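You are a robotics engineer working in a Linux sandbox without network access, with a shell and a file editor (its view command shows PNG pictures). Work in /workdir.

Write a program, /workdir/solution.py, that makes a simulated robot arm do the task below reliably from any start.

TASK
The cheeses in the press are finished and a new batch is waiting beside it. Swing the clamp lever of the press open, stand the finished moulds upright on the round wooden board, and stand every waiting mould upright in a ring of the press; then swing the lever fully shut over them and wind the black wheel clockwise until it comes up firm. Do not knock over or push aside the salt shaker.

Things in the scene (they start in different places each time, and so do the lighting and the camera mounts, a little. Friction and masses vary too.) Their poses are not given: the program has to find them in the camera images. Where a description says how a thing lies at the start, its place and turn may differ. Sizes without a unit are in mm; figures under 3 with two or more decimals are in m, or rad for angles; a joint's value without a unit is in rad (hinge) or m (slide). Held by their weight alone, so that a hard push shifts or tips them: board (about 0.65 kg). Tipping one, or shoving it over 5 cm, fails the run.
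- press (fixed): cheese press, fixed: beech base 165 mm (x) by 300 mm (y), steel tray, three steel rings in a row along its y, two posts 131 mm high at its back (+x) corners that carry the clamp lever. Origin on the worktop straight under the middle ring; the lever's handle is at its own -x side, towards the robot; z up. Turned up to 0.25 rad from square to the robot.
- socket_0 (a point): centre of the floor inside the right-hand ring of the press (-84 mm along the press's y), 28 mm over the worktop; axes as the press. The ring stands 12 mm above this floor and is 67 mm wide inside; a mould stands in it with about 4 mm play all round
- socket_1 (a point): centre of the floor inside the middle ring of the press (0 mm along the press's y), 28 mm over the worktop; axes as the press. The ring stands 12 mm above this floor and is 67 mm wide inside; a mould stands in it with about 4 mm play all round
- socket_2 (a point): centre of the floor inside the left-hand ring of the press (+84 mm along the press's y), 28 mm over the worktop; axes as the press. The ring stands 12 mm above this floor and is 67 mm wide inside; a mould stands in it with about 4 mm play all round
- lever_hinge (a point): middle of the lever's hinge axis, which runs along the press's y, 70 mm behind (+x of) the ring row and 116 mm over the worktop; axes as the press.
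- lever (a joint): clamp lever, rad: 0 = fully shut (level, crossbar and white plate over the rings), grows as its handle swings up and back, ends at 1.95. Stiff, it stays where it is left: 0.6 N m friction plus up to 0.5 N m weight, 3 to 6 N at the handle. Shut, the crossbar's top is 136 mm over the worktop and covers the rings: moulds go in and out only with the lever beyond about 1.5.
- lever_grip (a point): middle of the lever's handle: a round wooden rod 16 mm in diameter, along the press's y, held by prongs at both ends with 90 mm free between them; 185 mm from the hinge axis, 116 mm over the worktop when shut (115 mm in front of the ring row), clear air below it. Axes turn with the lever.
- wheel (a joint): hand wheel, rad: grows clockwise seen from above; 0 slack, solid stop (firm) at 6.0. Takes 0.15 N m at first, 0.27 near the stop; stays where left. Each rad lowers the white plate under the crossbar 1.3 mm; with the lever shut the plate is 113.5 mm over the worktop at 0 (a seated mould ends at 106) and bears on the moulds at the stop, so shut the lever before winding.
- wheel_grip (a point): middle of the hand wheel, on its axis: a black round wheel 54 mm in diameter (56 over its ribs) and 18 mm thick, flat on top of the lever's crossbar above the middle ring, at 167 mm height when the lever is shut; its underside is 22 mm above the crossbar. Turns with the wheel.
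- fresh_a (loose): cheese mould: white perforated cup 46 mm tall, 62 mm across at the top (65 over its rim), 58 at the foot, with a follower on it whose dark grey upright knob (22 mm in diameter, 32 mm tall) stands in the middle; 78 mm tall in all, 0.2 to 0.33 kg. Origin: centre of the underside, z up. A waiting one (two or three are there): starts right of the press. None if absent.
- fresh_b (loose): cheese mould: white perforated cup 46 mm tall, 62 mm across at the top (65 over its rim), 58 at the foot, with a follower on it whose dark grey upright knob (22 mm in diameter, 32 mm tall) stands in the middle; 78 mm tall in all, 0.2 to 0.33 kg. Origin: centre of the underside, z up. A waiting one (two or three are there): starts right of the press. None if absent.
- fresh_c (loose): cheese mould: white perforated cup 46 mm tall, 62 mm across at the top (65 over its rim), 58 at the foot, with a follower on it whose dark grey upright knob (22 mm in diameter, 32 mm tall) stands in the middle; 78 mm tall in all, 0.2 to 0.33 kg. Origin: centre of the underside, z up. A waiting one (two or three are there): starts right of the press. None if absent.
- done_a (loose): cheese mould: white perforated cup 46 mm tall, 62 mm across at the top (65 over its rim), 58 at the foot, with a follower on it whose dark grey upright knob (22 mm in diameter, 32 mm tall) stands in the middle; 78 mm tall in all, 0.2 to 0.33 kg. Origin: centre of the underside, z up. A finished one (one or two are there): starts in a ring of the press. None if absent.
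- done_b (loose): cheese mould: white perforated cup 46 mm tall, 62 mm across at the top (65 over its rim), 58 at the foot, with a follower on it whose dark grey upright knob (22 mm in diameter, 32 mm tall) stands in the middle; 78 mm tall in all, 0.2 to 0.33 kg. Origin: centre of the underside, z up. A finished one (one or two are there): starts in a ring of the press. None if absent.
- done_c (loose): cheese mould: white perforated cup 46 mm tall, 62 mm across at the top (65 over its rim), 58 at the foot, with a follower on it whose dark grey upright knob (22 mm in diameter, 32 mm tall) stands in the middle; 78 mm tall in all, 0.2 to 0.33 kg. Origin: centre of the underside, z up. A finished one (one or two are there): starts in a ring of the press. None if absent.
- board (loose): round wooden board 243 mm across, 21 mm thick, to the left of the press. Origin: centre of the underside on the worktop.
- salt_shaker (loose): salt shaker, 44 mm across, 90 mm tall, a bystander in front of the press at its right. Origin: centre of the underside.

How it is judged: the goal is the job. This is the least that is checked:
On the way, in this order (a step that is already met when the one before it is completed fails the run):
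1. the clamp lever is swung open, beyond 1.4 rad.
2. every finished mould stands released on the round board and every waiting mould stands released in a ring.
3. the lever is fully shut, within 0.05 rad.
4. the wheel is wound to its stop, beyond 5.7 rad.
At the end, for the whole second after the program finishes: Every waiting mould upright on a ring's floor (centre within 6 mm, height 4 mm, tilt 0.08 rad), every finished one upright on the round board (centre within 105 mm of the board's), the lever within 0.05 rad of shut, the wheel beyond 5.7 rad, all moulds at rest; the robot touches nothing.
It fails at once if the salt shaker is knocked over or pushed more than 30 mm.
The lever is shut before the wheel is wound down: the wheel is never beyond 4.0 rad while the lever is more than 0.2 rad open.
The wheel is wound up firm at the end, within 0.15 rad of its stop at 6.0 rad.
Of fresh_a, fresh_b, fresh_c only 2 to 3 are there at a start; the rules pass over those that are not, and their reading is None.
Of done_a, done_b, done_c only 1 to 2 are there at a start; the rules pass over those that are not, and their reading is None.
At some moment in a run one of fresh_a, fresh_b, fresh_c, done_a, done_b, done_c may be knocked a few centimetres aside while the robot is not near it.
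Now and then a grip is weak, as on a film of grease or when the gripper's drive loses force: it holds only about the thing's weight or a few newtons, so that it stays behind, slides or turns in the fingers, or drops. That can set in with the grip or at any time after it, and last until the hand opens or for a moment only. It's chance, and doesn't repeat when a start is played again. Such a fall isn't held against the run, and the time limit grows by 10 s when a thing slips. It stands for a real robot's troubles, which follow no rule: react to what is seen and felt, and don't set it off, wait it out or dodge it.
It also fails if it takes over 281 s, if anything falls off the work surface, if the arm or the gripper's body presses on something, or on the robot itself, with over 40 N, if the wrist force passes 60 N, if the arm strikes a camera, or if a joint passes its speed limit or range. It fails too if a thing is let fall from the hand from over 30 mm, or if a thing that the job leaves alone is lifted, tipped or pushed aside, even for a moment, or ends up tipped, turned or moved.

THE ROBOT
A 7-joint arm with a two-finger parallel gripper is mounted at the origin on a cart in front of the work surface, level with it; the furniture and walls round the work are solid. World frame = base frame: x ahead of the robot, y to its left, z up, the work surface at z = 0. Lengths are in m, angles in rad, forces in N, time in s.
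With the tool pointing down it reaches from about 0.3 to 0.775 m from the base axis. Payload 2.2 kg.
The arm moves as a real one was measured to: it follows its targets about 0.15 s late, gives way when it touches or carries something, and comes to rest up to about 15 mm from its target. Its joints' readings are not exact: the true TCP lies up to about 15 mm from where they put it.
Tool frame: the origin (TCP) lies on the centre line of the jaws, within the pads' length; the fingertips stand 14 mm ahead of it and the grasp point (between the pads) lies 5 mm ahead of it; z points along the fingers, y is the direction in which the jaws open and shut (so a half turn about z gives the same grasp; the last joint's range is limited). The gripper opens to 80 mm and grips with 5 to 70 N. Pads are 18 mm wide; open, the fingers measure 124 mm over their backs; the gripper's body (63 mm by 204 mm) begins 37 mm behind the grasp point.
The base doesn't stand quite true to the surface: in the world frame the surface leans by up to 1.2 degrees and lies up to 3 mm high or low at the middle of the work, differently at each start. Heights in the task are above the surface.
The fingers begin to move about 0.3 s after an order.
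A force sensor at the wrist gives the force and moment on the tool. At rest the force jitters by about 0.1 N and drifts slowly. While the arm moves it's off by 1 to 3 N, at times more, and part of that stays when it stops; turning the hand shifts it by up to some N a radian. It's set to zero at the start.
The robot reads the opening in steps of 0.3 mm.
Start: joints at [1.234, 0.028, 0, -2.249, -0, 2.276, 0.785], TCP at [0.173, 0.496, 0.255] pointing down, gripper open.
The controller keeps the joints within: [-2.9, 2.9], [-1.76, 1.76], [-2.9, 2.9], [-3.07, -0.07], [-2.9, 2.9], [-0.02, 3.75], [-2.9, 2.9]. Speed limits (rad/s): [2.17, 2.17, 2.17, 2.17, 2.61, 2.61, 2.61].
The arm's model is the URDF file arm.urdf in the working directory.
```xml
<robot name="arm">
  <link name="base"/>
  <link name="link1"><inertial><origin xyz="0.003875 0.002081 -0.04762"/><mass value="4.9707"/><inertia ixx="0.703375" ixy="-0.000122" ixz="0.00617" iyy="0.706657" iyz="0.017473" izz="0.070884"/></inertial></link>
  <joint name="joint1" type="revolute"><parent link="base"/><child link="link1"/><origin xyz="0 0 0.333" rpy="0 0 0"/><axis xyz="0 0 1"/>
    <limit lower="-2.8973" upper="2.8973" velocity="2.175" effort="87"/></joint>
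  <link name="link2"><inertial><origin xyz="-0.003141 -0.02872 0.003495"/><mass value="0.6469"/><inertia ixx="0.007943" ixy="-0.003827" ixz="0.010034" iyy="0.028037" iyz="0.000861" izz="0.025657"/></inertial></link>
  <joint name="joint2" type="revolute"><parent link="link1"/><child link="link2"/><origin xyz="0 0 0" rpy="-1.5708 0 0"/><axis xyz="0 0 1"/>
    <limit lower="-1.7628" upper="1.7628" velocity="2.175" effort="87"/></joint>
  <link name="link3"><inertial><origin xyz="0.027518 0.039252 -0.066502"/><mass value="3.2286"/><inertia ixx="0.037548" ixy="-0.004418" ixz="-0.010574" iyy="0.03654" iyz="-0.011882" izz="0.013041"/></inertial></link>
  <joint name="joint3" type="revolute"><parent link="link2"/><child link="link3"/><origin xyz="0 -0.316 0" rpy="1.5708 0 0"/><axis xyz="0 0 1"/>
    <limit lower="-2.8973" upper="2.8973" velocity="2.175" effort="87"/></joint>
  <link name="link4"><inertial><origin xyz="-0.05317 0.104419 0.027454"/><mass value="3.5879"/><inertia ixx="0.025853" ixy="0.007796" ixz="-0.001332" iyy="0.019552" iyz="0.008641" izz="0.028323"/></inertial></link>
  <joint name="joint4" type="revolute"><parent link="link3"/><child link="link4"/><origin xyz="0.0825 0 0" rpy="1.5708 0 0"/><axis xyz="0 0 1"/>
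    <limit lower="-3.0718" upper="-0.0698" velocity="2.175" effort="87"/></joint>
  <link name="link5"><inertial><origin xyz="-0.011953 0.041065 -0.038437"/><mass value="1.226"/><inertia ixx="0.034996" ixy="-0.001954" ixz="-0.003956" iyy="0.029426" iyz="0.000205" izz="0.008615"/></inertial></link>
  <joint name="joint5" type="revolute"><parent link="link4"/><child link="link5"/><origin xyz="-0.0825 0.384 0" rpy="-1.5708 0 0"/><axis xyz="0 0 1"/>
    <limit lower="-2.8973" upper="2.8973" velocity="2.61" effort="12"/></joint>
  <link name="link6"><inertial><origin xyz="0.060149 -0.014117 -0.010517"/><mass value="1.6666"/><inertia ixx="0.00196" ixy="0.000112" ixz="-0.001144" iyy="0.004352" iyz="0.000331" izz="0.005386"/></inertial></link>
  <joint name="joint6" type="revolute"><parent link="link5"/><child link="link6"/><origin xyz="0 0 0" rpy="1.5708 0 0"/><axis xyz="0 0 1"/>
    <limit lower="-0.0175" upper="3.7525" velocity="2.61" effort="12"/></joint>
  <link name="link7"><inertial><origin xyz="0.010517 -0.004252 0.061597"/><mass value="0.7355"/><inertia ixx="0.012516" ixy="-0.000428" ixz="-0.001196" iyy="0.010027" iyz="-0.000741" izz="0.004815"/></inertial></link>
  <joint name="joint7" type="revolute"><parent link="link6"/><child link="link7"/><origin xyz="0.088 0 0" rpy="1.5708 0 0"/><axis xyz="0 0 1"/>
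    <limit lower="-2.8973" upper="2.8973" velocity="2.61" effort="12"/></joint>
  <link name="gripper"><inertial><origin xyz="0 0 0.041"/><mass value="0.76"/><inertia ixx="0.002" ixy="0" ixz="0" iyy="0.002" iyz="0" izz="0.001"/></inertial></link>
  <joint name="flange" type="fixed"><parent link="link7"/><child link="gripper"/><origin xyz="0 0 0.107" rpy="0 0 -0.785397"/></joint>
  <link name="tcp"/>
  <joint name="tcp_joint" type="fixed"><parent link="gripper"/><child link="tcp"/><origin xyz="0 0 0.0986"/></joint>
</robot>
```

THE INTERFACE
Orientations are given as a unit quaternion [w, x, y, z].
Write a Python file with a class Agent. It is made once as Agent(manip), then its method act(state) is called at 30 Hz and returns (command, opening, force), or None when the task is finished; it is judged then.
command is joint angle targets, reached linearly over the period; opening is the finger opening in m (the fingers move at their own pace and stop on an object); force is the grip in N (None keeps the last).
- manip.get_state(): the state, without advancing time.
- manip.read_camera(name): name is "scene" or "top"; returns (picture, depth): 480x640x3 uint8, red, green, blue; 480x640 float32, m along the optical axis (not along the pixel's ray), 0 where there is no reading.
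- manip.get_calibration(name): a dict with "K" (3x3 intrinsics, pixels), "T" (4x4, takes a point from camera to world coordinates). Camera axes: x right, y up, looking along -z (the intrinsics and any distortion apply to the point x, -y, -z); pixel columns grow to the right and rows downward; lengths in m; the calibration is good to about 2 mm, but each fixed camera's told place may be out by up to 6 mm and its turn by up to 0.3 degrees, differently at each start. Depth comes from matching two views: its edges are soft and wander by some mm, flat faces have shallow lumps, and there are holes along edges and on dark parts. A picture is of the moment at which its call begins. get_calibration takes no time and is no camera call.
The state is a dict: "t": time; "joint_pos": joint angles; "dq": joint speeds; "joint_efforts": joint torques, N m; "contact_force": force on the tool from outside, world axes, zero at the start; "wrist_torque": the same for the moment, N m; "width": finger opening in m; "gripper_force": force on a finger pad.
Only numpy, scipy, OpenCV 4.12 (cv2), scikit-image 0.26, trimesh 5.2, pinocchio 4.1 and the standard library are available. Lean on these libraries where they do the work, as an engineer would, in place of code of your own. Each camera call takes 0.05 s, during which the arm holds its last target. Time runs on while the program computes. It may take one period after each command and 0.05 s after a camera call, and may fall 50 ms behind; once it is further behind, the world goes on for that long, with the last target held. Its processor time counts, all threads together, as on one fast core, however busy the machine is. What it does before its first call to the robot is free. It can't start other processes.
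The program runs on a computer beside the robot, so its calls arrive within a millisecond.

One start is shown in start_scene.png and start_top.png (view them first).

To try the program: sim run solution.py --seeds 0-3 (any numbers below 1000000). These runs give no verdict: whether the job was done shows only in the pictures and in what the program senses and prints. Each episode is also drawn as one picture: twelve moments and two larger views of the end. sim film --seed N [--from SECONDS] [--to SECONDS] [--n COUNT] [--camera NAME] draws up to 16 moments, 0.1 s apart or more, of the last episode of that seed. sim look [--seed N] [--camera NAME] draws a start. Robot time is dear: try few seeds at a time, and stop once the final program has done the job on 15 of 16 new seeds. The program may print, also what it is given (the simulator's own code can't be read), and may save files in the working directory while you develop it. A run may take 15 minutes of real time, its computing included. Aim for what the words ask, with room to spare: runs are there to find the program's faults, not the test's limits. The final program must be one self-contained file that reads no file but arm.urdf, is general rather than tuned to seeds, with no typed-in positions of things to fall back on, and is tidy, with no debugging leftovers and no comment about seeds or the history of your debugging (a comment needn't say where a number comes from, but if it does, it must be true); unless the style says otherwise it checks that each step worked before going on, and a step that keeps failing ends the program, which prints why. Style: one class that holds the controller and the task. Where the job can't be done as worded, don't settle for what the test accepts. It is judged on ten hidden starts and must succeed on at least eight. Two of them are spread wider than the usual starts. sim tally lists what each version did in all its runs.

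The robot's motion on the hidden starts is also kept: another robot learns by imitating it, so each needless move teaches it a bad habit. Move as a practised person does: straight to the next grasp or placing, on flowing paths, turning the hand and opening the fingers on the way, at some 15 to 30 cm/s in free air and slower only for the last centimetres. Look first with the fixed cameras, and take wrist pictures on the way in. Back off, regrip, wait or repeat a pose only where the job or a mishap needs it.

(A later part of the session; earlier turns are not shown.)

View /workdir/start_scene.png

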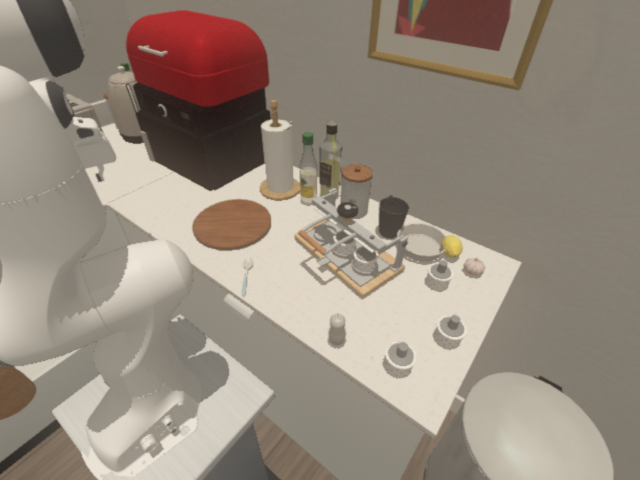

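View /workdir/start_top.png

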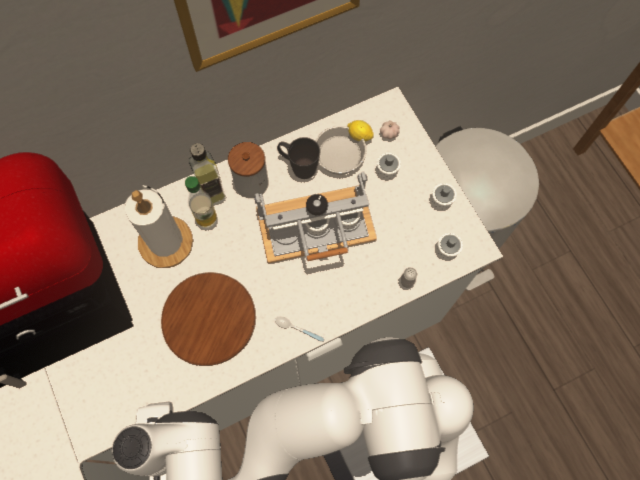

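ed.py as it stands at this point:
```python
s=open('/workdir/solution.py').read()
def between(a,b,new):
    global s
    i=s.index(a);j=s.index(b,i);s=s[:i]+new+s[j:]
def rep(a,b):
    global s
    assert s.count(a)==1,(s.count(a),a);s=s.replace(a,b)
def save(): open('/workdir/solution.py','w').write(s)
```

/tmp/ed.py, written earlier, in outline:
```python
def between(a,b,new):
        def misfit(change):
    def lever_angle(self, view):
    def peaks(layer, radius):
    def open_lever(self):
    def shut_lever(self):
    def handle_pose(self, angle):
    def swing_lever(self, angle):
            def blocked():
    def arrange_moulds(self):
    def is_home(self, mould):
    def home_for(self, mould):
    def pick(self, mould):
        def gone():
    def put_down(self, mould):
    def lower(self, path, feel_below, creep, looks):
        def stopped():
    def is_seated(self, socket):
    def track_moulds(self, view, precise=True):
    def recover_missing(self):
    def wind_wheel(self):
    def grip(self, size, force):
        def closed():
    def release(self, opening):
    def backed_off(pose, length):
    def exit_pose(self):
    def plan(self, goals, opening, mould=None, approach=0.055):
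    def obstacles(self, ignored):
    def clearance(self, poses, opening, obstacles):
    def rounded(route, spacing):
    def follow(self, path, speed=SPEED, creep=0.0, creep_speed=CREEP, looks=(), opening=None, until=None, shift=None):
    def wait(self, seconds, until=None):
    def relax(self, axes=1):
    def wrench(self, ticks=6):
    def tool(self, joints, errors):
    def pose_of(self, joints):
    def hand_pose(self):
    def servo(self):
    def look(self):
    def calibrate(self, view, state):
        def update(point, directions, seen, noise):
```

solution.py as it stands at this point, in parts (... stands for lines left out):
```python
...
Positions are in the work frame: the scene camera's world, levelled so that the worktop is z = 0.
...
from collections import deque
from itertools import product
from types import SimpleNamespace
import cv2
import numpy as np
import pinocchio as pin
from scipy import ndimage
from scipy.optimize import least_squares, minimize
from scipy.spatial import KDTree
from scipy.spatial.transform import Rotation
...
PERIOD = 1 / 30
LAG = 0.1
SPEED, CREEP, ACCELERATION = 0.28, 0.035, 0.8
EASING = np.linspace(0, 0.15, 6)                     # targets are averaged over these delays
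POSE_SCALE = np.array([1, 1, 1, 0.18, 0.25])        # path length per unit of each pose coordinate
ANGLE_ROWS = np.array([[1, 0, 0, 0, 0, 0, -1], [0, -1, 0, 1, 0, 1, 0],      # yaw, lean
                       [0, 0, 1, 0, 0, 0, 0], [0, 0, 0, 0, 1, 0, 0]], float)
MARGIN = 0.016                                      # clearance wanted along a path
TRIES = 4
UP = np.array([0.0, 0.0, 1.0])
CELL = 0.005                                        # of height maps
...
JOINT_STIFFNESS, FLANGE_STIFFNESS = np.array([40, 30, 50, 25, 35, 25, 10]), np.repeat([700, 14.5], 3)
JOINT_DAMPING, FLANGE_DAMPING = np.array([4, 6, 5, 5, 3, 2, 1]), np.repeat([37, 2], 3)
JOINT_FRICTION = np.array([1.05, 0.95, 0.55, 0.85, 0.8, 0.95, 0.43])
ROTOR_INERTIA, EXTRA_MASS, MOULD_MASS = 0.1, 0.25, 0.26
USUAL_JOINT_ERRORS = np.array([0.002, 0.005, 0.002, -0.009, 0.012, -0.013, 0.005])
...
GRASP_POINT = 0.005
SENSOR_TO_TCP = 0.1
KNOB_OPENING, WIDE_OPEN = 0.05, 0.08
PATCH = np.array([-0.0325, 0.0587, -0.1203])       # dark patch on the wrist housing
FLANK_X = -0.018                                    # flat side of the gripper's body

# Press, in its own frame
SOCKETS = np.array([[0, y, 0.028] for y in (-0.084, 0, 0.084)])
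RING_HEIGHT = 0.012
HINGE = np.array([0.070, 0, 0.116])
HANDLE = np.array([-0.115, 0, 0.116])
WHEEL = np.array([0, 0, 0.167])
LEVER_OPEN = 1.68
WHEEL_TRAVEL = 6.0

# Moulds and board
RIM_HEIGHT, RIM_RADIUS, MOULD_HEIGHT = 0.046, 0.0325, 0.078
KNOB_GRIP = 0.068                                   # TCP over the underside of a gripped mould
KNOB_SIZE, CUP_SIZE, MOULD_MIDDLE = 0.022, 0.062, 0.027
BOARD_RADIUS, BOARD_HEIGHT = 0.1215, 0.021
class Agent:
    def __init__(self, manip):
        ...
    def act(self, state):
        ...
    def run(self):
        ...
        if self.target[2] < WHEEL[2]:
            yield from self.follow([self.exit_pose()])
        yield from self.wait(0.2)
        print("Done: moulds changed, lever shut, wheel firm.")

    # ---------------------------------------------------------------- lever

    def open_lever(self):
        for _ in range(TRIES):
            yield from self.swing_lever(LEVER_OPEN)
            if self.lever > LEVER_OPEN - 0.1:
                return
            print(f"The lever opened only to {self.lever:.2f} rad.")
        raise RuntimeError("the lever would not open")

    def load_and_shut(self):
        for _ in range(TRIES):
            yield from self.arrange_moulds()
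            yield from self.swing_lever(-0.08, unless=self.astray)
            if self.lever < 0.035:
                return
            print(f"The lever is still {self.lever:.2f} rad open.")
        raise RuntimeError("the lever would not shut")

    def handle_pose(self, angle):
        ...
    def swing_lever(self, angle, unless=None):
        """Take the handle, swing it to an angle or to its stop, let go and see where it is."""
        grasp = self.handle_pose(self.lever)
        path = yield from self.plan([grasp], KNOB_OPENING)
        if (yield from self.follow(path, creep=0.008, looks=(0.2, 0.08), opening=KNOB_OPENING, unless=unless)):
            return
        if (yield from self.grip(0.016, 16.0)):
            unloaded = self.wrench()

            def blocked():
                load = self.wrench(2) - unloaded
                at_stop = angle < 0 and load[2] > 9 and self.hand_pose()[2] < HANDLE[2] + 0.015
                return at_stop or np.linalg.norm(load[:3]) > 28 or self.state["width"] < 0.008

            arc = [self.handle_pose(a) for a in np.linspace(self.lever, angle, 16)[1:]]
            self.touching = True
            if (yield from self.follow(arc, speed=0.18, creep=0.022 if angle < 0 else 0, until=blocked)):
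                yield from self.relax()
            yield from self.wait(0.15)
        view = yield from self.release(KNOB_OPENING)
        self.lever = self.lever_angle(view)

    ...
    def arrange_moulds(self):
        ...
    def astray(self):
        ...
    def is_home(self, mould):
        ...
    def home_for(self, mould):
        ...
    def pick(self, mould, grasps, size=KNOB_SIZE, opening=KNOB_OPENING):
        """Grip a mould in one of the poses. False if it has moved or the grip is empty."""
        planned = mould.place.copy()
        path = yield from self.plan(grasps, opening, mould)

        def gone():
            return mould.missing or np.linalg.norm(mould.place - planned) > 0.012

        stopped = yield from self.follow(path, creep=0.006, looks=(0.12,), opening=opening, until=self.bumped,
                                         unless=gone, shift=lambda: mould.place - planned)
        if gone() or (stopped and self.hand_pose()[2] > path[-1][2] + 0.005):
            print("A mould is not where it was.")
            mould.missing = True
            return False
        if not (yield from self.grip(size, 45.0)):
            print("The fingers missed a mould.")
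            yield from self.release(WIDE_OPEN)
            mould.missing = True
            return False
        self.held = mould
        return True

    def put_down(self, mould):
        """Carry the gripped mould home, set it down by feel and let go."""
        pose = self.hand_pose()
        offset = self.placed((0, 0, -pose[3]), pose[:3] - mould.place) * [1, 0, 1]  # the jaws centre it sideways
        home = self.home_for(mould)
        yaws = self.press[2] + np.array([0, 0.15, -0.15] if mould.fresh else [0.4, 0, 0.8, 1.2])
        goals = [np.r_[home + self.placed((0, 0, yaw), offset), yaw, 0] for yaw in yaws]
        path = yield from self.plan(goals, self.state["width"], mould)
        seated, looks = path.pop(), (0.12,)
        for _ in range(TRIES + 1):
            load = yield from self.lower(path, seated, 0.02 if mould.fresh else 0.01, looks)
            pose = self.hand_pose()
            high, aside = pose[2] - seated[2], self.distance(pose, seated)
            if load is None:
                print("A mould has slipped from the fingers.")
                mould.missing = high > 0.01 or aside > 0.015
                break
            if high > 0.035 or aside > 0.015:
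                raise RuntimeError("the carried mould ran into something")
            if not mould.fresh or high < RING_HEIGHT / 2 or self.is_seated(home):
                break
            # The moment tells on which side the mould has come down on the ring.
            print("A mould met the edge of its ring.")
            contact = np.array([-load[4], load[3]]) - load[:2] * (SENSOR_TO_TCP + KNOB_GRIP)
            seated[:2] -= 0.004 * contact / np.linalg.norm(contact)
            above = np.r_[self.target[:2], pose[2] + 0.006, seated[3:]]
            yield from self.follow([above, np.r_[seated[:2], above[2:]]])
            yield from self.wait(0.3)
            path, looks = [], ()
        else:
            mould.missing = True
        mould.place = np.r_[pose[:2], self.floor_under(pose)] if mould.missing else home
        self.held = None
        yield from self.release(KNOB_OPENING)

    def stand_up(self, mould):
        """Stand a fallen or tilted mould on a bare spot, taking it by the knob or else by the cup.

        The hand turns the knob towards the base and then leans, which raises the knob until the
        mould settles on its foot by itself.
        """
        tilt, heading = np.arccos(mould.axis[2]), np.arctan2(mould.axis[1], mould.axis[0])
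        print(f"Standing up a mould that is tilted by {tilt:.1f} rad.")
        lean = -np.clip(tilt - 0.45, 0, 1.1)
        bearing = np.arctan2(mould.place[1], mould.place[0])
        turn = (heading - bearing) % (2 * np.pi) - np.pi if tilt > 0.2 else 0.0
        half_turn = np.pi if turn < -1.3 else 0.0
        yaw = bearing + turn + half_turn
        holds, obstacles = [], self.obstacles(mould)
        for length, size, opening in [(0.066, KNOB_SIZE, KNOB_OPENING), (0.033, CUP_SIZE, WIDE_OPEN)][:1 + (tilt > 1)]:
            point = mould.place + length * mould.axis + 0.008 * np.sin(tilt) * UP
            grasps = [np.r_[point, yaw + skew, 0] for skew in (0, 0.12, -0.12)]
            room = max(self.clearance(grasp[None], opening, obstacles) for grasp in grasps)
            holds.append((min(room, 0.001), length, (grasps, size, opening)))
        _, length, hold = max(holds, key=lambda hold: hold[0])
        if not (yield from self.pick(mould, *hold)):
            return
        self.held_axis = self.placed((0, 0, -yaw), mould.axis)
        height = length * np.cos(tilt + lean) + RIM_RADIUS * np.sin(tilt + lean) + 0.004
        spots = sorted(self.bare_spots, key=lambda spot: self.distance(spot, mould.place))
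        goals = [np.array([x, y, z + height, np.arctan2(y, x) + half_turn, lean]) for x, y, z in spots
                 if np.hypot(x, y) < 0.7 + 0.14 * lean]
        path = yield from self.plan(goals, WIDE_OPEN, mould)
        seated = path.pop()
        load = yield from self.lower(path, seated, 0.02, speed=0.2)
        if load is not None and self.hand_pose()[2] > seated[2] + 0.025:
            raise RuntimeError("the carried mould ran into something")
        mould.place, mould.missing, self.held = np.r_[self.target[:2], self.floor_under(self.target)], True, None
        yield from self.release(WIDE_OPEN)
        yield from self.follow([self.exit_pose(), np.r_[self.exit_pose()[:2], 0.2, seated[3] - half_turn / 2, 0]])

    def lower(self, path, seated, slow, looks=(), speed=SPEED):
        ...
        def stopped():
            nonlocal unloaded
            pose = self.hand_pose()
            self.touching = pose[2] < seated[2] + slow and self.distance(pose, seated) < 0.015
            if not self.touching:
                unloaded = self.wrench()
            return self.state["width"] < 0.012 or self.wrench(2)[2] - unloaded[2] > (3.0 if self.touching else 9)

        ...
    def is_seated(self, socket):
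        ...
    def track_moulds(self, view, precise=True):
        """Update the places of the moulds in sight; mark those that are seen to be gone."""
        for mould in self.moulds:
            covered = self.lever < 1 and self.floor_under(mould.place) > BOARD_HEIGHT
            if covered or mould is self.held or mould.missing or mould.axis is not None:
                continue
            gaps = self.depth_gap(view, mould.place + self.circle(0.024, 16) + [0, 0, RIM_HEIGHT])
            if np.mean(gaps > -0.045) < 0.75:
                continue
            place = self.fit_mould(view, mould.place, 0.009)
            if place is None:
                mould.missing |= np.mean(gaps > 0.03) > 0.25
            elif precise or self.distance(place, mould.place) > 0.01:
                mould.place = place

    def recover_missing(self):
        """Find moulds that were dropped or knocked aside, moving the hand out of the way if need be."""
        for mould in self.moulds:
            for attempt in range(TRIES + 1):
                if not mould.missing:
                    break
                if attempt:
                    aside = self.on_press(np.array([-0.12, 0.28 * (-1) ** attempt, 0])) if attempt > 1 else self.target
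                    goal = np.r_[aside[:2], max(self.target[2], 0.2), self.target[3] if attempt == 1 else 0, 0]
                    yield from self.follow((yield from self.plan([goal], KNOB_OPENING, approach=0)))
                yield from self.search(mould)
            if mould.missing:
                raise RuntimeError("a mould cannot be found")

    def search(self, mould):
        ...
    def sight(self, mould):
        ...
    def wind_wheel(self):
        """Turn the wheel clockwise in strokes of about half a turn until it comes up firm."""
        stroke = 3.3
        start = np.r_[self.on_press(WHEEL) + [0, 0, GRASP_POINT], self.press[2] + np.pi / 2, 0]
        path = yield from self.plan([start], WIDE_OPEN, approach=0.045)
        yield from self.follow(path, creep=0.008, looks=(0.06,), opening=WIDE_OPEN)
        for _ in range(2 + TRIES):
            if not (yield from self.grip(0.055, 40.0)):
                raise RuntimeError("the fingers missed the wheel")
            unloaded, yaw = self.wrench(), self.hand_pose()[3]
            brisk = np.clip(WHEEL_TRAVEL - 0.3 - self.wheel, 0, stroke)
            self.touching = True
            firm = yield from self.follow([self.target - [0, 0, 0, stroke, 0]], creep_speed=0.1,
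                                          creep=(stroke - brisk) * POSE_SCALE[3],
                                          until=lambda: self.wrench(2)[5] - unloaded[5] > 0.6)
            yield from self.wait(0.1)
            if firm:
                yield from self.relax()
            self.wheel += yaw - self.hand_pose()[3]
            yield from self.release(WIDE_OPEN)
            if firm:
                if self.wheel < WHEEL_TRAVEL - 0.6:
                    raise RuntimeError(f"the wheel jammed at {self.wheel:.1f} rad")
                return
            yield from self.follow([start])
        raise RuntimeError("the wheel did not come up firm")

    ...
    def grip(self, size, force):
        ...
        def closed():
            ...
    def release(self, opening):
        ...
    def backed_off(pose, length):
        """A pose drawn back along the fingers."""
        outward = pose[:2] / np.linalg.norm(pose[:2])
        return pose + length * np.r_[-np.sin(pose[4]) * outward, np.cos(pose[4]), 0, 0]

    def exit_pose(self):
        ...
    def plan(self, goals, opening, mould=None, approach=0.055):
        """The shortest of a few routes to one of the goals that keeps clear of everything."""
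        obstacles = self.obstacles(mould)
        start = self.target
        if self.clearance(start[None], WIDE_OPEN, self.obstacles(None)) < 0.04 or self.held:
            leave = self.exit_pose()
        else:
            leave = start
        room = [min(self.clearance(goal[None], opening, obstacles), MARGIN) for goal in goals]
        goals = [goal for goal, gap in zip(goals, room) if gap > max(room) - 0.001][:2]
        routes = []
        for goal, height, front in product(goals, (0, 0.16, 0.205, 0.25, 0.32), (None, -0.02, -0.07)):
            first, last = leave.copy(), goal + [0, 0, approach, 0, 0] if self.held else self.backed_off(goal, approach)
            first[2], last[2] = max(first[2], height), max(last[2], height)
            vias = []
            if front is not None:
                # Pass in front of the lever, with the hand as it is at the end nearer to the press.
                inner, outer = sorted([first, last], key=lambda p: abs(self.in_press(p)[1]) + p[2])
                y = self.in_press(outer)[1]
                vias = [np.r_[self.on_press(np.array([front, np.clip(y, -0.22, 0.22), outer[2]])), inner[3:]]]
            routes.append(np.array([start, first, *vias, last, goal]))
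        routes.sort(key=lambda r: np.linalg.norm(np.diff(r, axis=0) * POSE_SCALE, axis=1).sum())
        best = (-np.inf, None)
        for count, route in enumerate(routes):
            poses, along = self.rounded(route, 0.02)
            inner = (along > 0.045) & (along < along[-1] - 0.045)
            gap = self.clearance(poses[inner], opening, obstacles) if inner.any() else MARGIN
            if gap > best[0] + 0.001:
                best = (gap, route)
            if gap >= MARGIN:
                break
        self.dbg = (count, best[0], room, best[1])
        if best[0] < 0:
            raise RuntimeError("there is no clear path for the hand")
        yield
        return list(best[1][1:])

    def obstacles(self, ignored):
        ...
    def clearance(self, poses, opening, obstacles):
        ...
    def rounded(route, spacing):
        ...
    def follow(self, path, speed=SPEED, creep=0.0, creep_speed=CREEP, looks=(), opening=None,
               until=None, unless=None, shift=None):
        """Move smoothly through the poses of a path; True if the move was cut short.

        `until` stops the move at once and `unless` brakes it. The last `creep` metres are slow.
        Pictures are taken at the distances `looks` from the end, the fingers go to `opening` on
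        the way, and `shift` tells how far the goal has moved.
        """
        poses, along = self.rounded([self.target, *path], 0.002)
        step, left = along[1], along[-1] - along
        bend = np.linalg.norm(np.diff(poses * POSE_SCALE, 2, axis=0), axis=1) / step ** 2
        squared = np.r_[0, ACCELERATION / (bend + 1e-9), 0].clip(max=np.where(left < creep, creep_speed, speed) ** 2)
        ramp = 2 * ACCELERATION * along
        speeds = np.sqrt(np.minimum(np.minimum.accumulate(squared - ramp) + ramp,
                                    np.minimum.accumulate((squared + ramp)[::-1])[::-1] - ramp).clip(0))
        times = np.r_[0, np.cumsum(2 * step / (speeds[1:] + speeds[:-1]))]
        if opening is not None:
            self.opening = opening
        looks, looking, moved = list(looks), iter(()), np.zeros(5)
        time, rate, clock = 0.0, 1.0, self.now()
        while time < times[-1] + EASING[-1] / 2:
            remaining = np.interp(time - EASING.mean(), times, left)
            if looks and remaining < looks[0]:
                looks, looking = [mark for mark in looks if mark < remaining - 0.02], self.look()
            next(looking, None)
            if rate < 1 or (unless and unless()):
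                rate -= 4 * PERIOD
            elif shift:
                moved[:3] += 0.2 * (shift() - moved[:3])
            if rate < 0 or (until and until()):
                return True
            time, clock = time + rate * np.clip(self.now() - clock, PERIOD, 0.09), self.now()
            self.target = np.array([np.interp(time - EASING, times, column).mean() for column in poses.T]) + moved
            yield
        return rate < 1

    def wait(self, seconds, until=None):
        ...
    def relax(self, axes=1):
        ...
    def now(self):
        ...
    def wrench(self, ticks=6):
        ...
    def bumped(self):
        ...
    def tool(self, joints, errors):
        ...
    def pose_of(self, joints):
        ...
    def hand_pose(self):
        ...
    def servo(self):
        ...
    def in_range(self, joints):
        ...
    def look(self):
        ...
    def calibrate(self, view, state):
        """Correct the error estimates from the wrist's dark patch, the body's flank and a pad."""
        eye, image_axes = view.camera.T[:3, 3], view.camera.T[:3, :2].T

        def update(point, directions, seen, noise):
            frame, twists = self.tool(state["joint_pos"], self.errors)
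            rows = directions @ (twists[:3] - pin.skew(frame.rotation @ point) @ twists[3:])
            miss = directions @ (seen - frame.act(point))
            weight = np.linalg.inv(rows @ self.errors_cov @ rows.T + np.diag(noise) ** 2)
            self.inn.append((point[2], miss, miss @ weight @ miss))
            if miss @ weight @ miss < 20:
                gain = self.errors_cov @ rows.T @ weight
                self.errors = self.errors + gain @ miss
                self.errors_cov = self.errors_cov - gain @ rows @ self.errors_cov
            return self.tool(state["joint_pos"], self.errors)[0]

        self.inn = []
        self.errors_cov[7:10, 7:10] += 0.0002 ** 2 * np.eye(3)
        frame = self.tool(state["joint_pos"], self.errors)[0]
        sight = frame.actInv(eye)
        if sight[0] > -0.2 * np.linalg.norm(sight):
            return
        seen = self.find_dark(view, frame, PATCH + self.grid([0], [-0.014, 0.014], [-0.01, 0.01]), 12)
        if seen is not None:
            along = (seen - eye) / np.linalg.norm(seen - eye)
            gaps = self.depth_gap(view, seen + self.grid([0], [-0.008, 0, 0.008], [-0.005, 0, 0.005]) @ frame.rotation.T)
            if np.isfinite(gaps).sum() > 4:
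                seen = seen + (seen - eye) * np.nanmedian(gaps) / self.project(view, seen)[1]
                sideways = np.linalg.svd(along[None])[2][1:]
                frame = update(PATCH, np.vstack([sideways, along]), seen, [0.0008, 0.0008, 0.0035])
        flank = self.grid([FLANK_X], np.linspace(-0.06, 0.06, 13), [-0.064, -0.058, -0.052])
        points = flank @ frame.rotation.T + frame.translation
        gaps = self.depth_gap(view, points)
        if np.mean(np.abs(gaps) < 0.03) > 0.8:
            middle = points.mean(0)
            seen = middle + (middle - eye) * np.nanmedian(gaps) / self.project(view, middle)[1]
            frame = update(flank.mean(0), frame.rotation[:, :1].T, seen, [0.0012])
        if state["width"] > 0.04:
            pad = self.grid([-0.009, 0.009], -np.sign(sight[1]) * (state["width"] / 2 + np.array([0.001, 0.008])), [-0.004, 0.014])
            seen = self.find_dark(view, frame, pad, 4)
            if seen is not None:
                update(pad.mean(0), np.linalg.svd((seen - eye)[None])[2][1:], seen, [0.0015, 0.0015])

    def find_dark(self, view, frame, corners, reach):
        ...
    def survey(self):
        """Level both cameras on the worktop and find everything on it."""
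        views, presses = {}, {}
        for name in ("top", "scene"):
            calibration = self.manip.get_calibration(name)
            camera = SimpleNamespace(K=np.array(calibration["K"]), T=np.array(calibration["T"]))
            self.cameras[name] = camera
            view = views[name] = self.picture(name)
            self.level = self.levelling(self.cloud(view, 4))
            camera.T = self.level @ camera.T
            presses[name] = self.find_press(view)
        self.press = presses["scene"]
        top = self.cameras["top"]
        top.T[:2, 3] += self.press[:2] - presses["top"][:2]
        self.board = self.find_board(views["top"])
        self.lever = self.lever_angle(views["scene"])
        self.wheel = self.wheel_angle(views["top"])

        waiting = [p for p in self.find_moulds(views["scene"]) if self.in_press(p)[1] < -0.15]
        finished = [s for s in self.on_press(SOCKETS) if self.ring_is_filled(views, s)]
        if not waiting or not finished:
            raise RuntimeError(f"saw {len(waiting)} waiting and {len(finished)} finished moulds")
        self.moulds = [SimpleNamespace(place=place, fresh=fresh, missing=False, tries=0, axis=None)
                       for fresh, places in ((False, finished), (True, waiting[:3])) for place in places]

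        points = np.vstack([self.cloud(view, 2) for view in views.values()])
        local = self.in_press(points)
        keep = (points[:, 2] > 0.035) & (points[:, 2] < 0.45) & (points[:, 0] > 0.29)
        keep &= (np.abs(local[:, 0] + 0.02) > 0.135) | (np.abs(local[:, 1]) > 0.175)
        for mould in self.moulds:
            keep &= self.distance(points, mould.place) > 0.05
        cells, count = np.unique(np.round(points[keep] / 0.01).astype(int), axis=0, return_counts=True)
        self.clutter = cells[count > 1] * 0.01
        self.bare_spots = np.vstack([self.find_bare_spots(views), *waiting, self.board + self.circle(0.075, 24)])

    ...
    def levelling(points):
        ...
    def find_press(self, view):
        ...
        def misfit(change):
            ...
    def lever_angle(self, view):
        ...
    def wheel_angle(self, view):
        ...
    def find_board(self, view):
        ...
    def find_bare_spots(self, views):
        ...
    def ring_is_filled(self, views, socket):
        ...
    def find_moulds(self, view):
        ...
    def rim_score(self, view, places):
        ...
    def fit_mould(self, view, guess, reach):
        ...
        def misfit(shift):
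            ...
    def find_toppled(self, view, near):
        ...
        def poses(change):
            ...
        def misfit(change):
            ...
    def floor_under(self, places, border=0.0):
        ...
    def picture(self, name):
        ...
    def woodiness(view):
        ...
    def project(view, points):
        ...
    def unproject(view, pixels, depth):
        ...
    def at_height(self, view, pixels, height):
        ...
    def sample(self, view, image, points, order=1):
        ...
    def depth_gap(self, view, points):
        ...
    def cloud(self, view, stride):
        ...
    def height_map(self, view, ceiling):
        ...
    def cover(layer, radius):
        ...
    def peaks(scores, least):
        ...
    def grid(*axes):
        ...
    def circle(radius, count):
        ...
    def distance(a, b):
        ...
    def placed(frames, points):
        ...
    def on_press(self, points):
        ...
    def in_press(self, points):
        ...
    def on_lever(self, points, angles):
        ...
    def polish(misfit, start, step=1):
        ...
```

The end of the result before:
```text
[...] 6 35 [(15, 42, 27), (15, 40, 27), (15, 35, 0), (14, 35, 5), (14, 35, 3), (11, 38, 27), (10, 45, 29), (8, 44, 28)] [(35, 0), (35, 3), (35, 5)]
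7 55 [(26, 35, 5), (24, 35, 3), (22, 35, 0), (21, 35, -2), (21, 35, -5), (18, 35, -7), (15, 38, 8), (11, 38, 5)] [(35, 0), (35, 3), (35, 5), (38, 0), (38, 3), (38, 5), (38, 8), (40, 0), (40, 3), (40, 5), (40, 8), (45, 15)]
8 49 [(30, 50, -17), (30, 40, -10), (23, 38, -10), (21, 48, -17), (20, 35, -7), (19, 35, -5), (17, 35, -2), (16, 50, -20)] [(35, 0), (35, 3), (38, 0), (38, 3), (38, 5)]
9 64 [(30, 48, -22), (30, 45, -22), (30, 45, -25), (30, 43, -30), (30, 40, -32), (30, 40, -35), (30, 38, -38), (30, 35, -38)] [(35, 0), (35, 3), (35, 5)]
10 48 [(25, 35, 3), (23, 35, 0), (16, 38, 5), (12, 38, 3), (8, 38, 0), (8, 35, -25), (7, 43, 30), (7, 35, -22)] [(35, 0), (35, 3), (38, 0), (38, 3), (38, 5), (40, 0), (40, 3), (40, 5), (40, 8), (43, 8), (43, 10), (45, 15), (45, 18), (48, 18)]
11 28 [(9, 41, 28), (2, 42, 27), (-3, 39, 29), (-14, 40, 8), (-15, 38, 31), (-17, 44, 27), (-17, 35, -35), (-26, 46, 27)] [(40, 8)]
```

```bash
cd /workdir; export OMP_NUM_THREADS=1 OPENBLAS_NUM_THREADS=1; python3 - <<'E'
from ed import *
rep("        self.dbg = (count, best[0], room, best[1])\n","");rep("for count, route in enumerate(routes):","for route in routes:")
rep("            self.inn.append((point[2], miss, miss @ weight @ miss))\n","");rep("        self.inn = []\n","")
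rep("(0, 0.12, -0.12)","(0, 0.12, -0.12, 0.25, -0.25)")
rep('"""A pose drawn back along the fingers."""','"""A pose drawn back along the fingers, the hand righting itself on the way."""')
rep("np.cos(pose[4]), 0, 0]","np.cos(pose[4]), 0, -9 * pose[4]]")
between("    def open_lever","    def load_and_shut",'''    def open_lever(self):
        """Open the lever wide, but short of anything that stands behind its wheel."""
        surroundings, rim = KDTree(self.clutter), WHEEL + self.circle(0.028, 24) + 0.009 * UP
        angle = next((a for a in LEVER_OPEN if surroundings.query(self.on_lever(rim, a))[0].min() > 0.006), LEVER_OPEN[-1])
        for _ in range(TRIES):
            yield from self.swing_lever(angle)
            if self.lever > max(angle - 0.1, 1.52):
                return
            print(f"The lever opened only to {self.lever:.2f} rad.")
        raise RuntimeError("the lever would not open")

''')
rep("LEVER_OPEN = 1.68","LEVER_OPEN = (1.68, 1.64, 1.60)")
rep("until=None, unless=None, shift=None):","until=None, unless=None, shift=None, then=None):")
rep('''the fingers go to `opening` on
        the way, and `shift` tells how far the goal has moved.''','''and `shift` tells how far the goal
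        has moved. The fingers go to `opening` on the way and, being slow to react, are sent to `then`
        just before the end.''')
rep('''            if rate < 0 or (until''','''            if then is not None and rate == 1 and time > times[-1] - 0.12:
                self.opening = then
            if rate < 0 or (until''')
rep("opening=KNOB_OPENING, unless=unless)","opening=KNOB_OPENING, unless=unless, then=0.0)")
rep("shift=lambda: mould.place - planned)","shift=lambda: mould.place - planned, then=0.0)")
rep('''            mould.missing = True
            return False
        if not (yield from self.grip(size''','''            mould.missing, self.opening = True, opening
            return False
        if not (yield from self.grip(size''')
between("        path = yield from self.plan([start], WIDE_OPEN","            unloaded, yaw",'''        at_wheel = False
        for _ in range(2 + TRIES):
            if at_wheel:
                yield from self.follow([start], then=0.0)
            else:
                path = yield from self.plan([start], WIDE_OPEN, approach=0.045)
                yield from self.follow(path, creep=0.006, looks=(0.07,), opening=WIDE_OPEN, then=0.0)
            at_wheel = yield from self.grip(0.054, 40.0)
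            if not at_wheel:
                print("The fingers missed the wheel.")
                yield from self.release(WIDE_OPEN)
                continue
''')
rep('''            yield from self.follow([start])
''','')
rep("until=lambda: self.wrench(2)[5] - unloaded[5] > 0.6)\n            yield from self.wait(0.1)\n            if firm:\n                yield from self.relax()\n            self.wheel += yaw - self.hand_pose()[3]\n            yield from self.release(WIDE_OPEN)\n",
    "until=lambda: self.wrench(2)[5] - unloaded[5] > 0.6, then=WIDE_OPEN)\n            if firm:\n                yield from self.wait(0.1)\n                yield from self.relax()\n            yield from self.release(WIDE_OPEN)\n            self.wheel += yaw - self.hand_pose()[3]\n")
rep('''            unloaded, yaw = self.wrench(), self.hand_pose()[3]
''','''            yaw = self.hand_pose()[3]
''')
rep("            at_wheel = yield from self.grip","            unloaded = self.wrench()\n            at_wheel = yield from self.grip")
rep('''        waiting = [p for p in self.find_moulds(views["scene"]) if self.in_press(p)[1] < -0.15]
''','''        waiting = []
        for place in self.find_moulds(views["scene"]) + self.find_moulds(views["top"]):
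            if place[2] < 0.01 and all(self.distance(place, other) > 0.05 for other in waiting):
                waiting.append(place)
''')
between("            covered = self.lever","    def recover_missing",'''            covered = self.lever < 1 and self.floor_under(mould.place) > BOARD_HEIGHT
            at_hand = mould is self.held or np.linalg.norm(mould.place + KNOB_GRIP * UP - self.target[:3]) < 0.03
            if covered or at_hand or mould.missing or mould.axis is not None:
                continue
            gaps = self.depth_gap(view, mould.place + self.circle(0.024, 16) + RIM_HEIGHT * UP)
            if np.mean(gaps > -0.045) < 0.75:
                continue
            place = self.fit_mould(view, mould.place, 0.021)
            if place is None:
                mould.missing = np.mean(gaps > 0.025) > 0.25
            elif self.distance(place, mould.place) > (0 if precise and not self.is_home(mould) else 0.014):
                mould.place = place

''')
rep("(3.0 if self.touching else 9)","(4 if self.touching else 9)")
rep('''            if high > 0.035 or aside > 0.015:
                raise RuntimeError("the carried mould ran into something")
''','''            if high > 0.028 or aside > 0.015:
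                if attempt > 1:
                    raise RuntimeError("the carried mould keeps running into something")
                path = (yield from self.plan([seated], self.state["width"], mould))[:-1]
                continue
''')
rep("        for _ in range(TRIES + 1):\n            load","        for attempt in range(TRIES + 1):\n            load")
save()
E
sed -i "s/if name=='plan': x=.*/if name=='plan': return r/" dbg_tail.py; cat solution.py; python3 -m pyflakes solution.py
```

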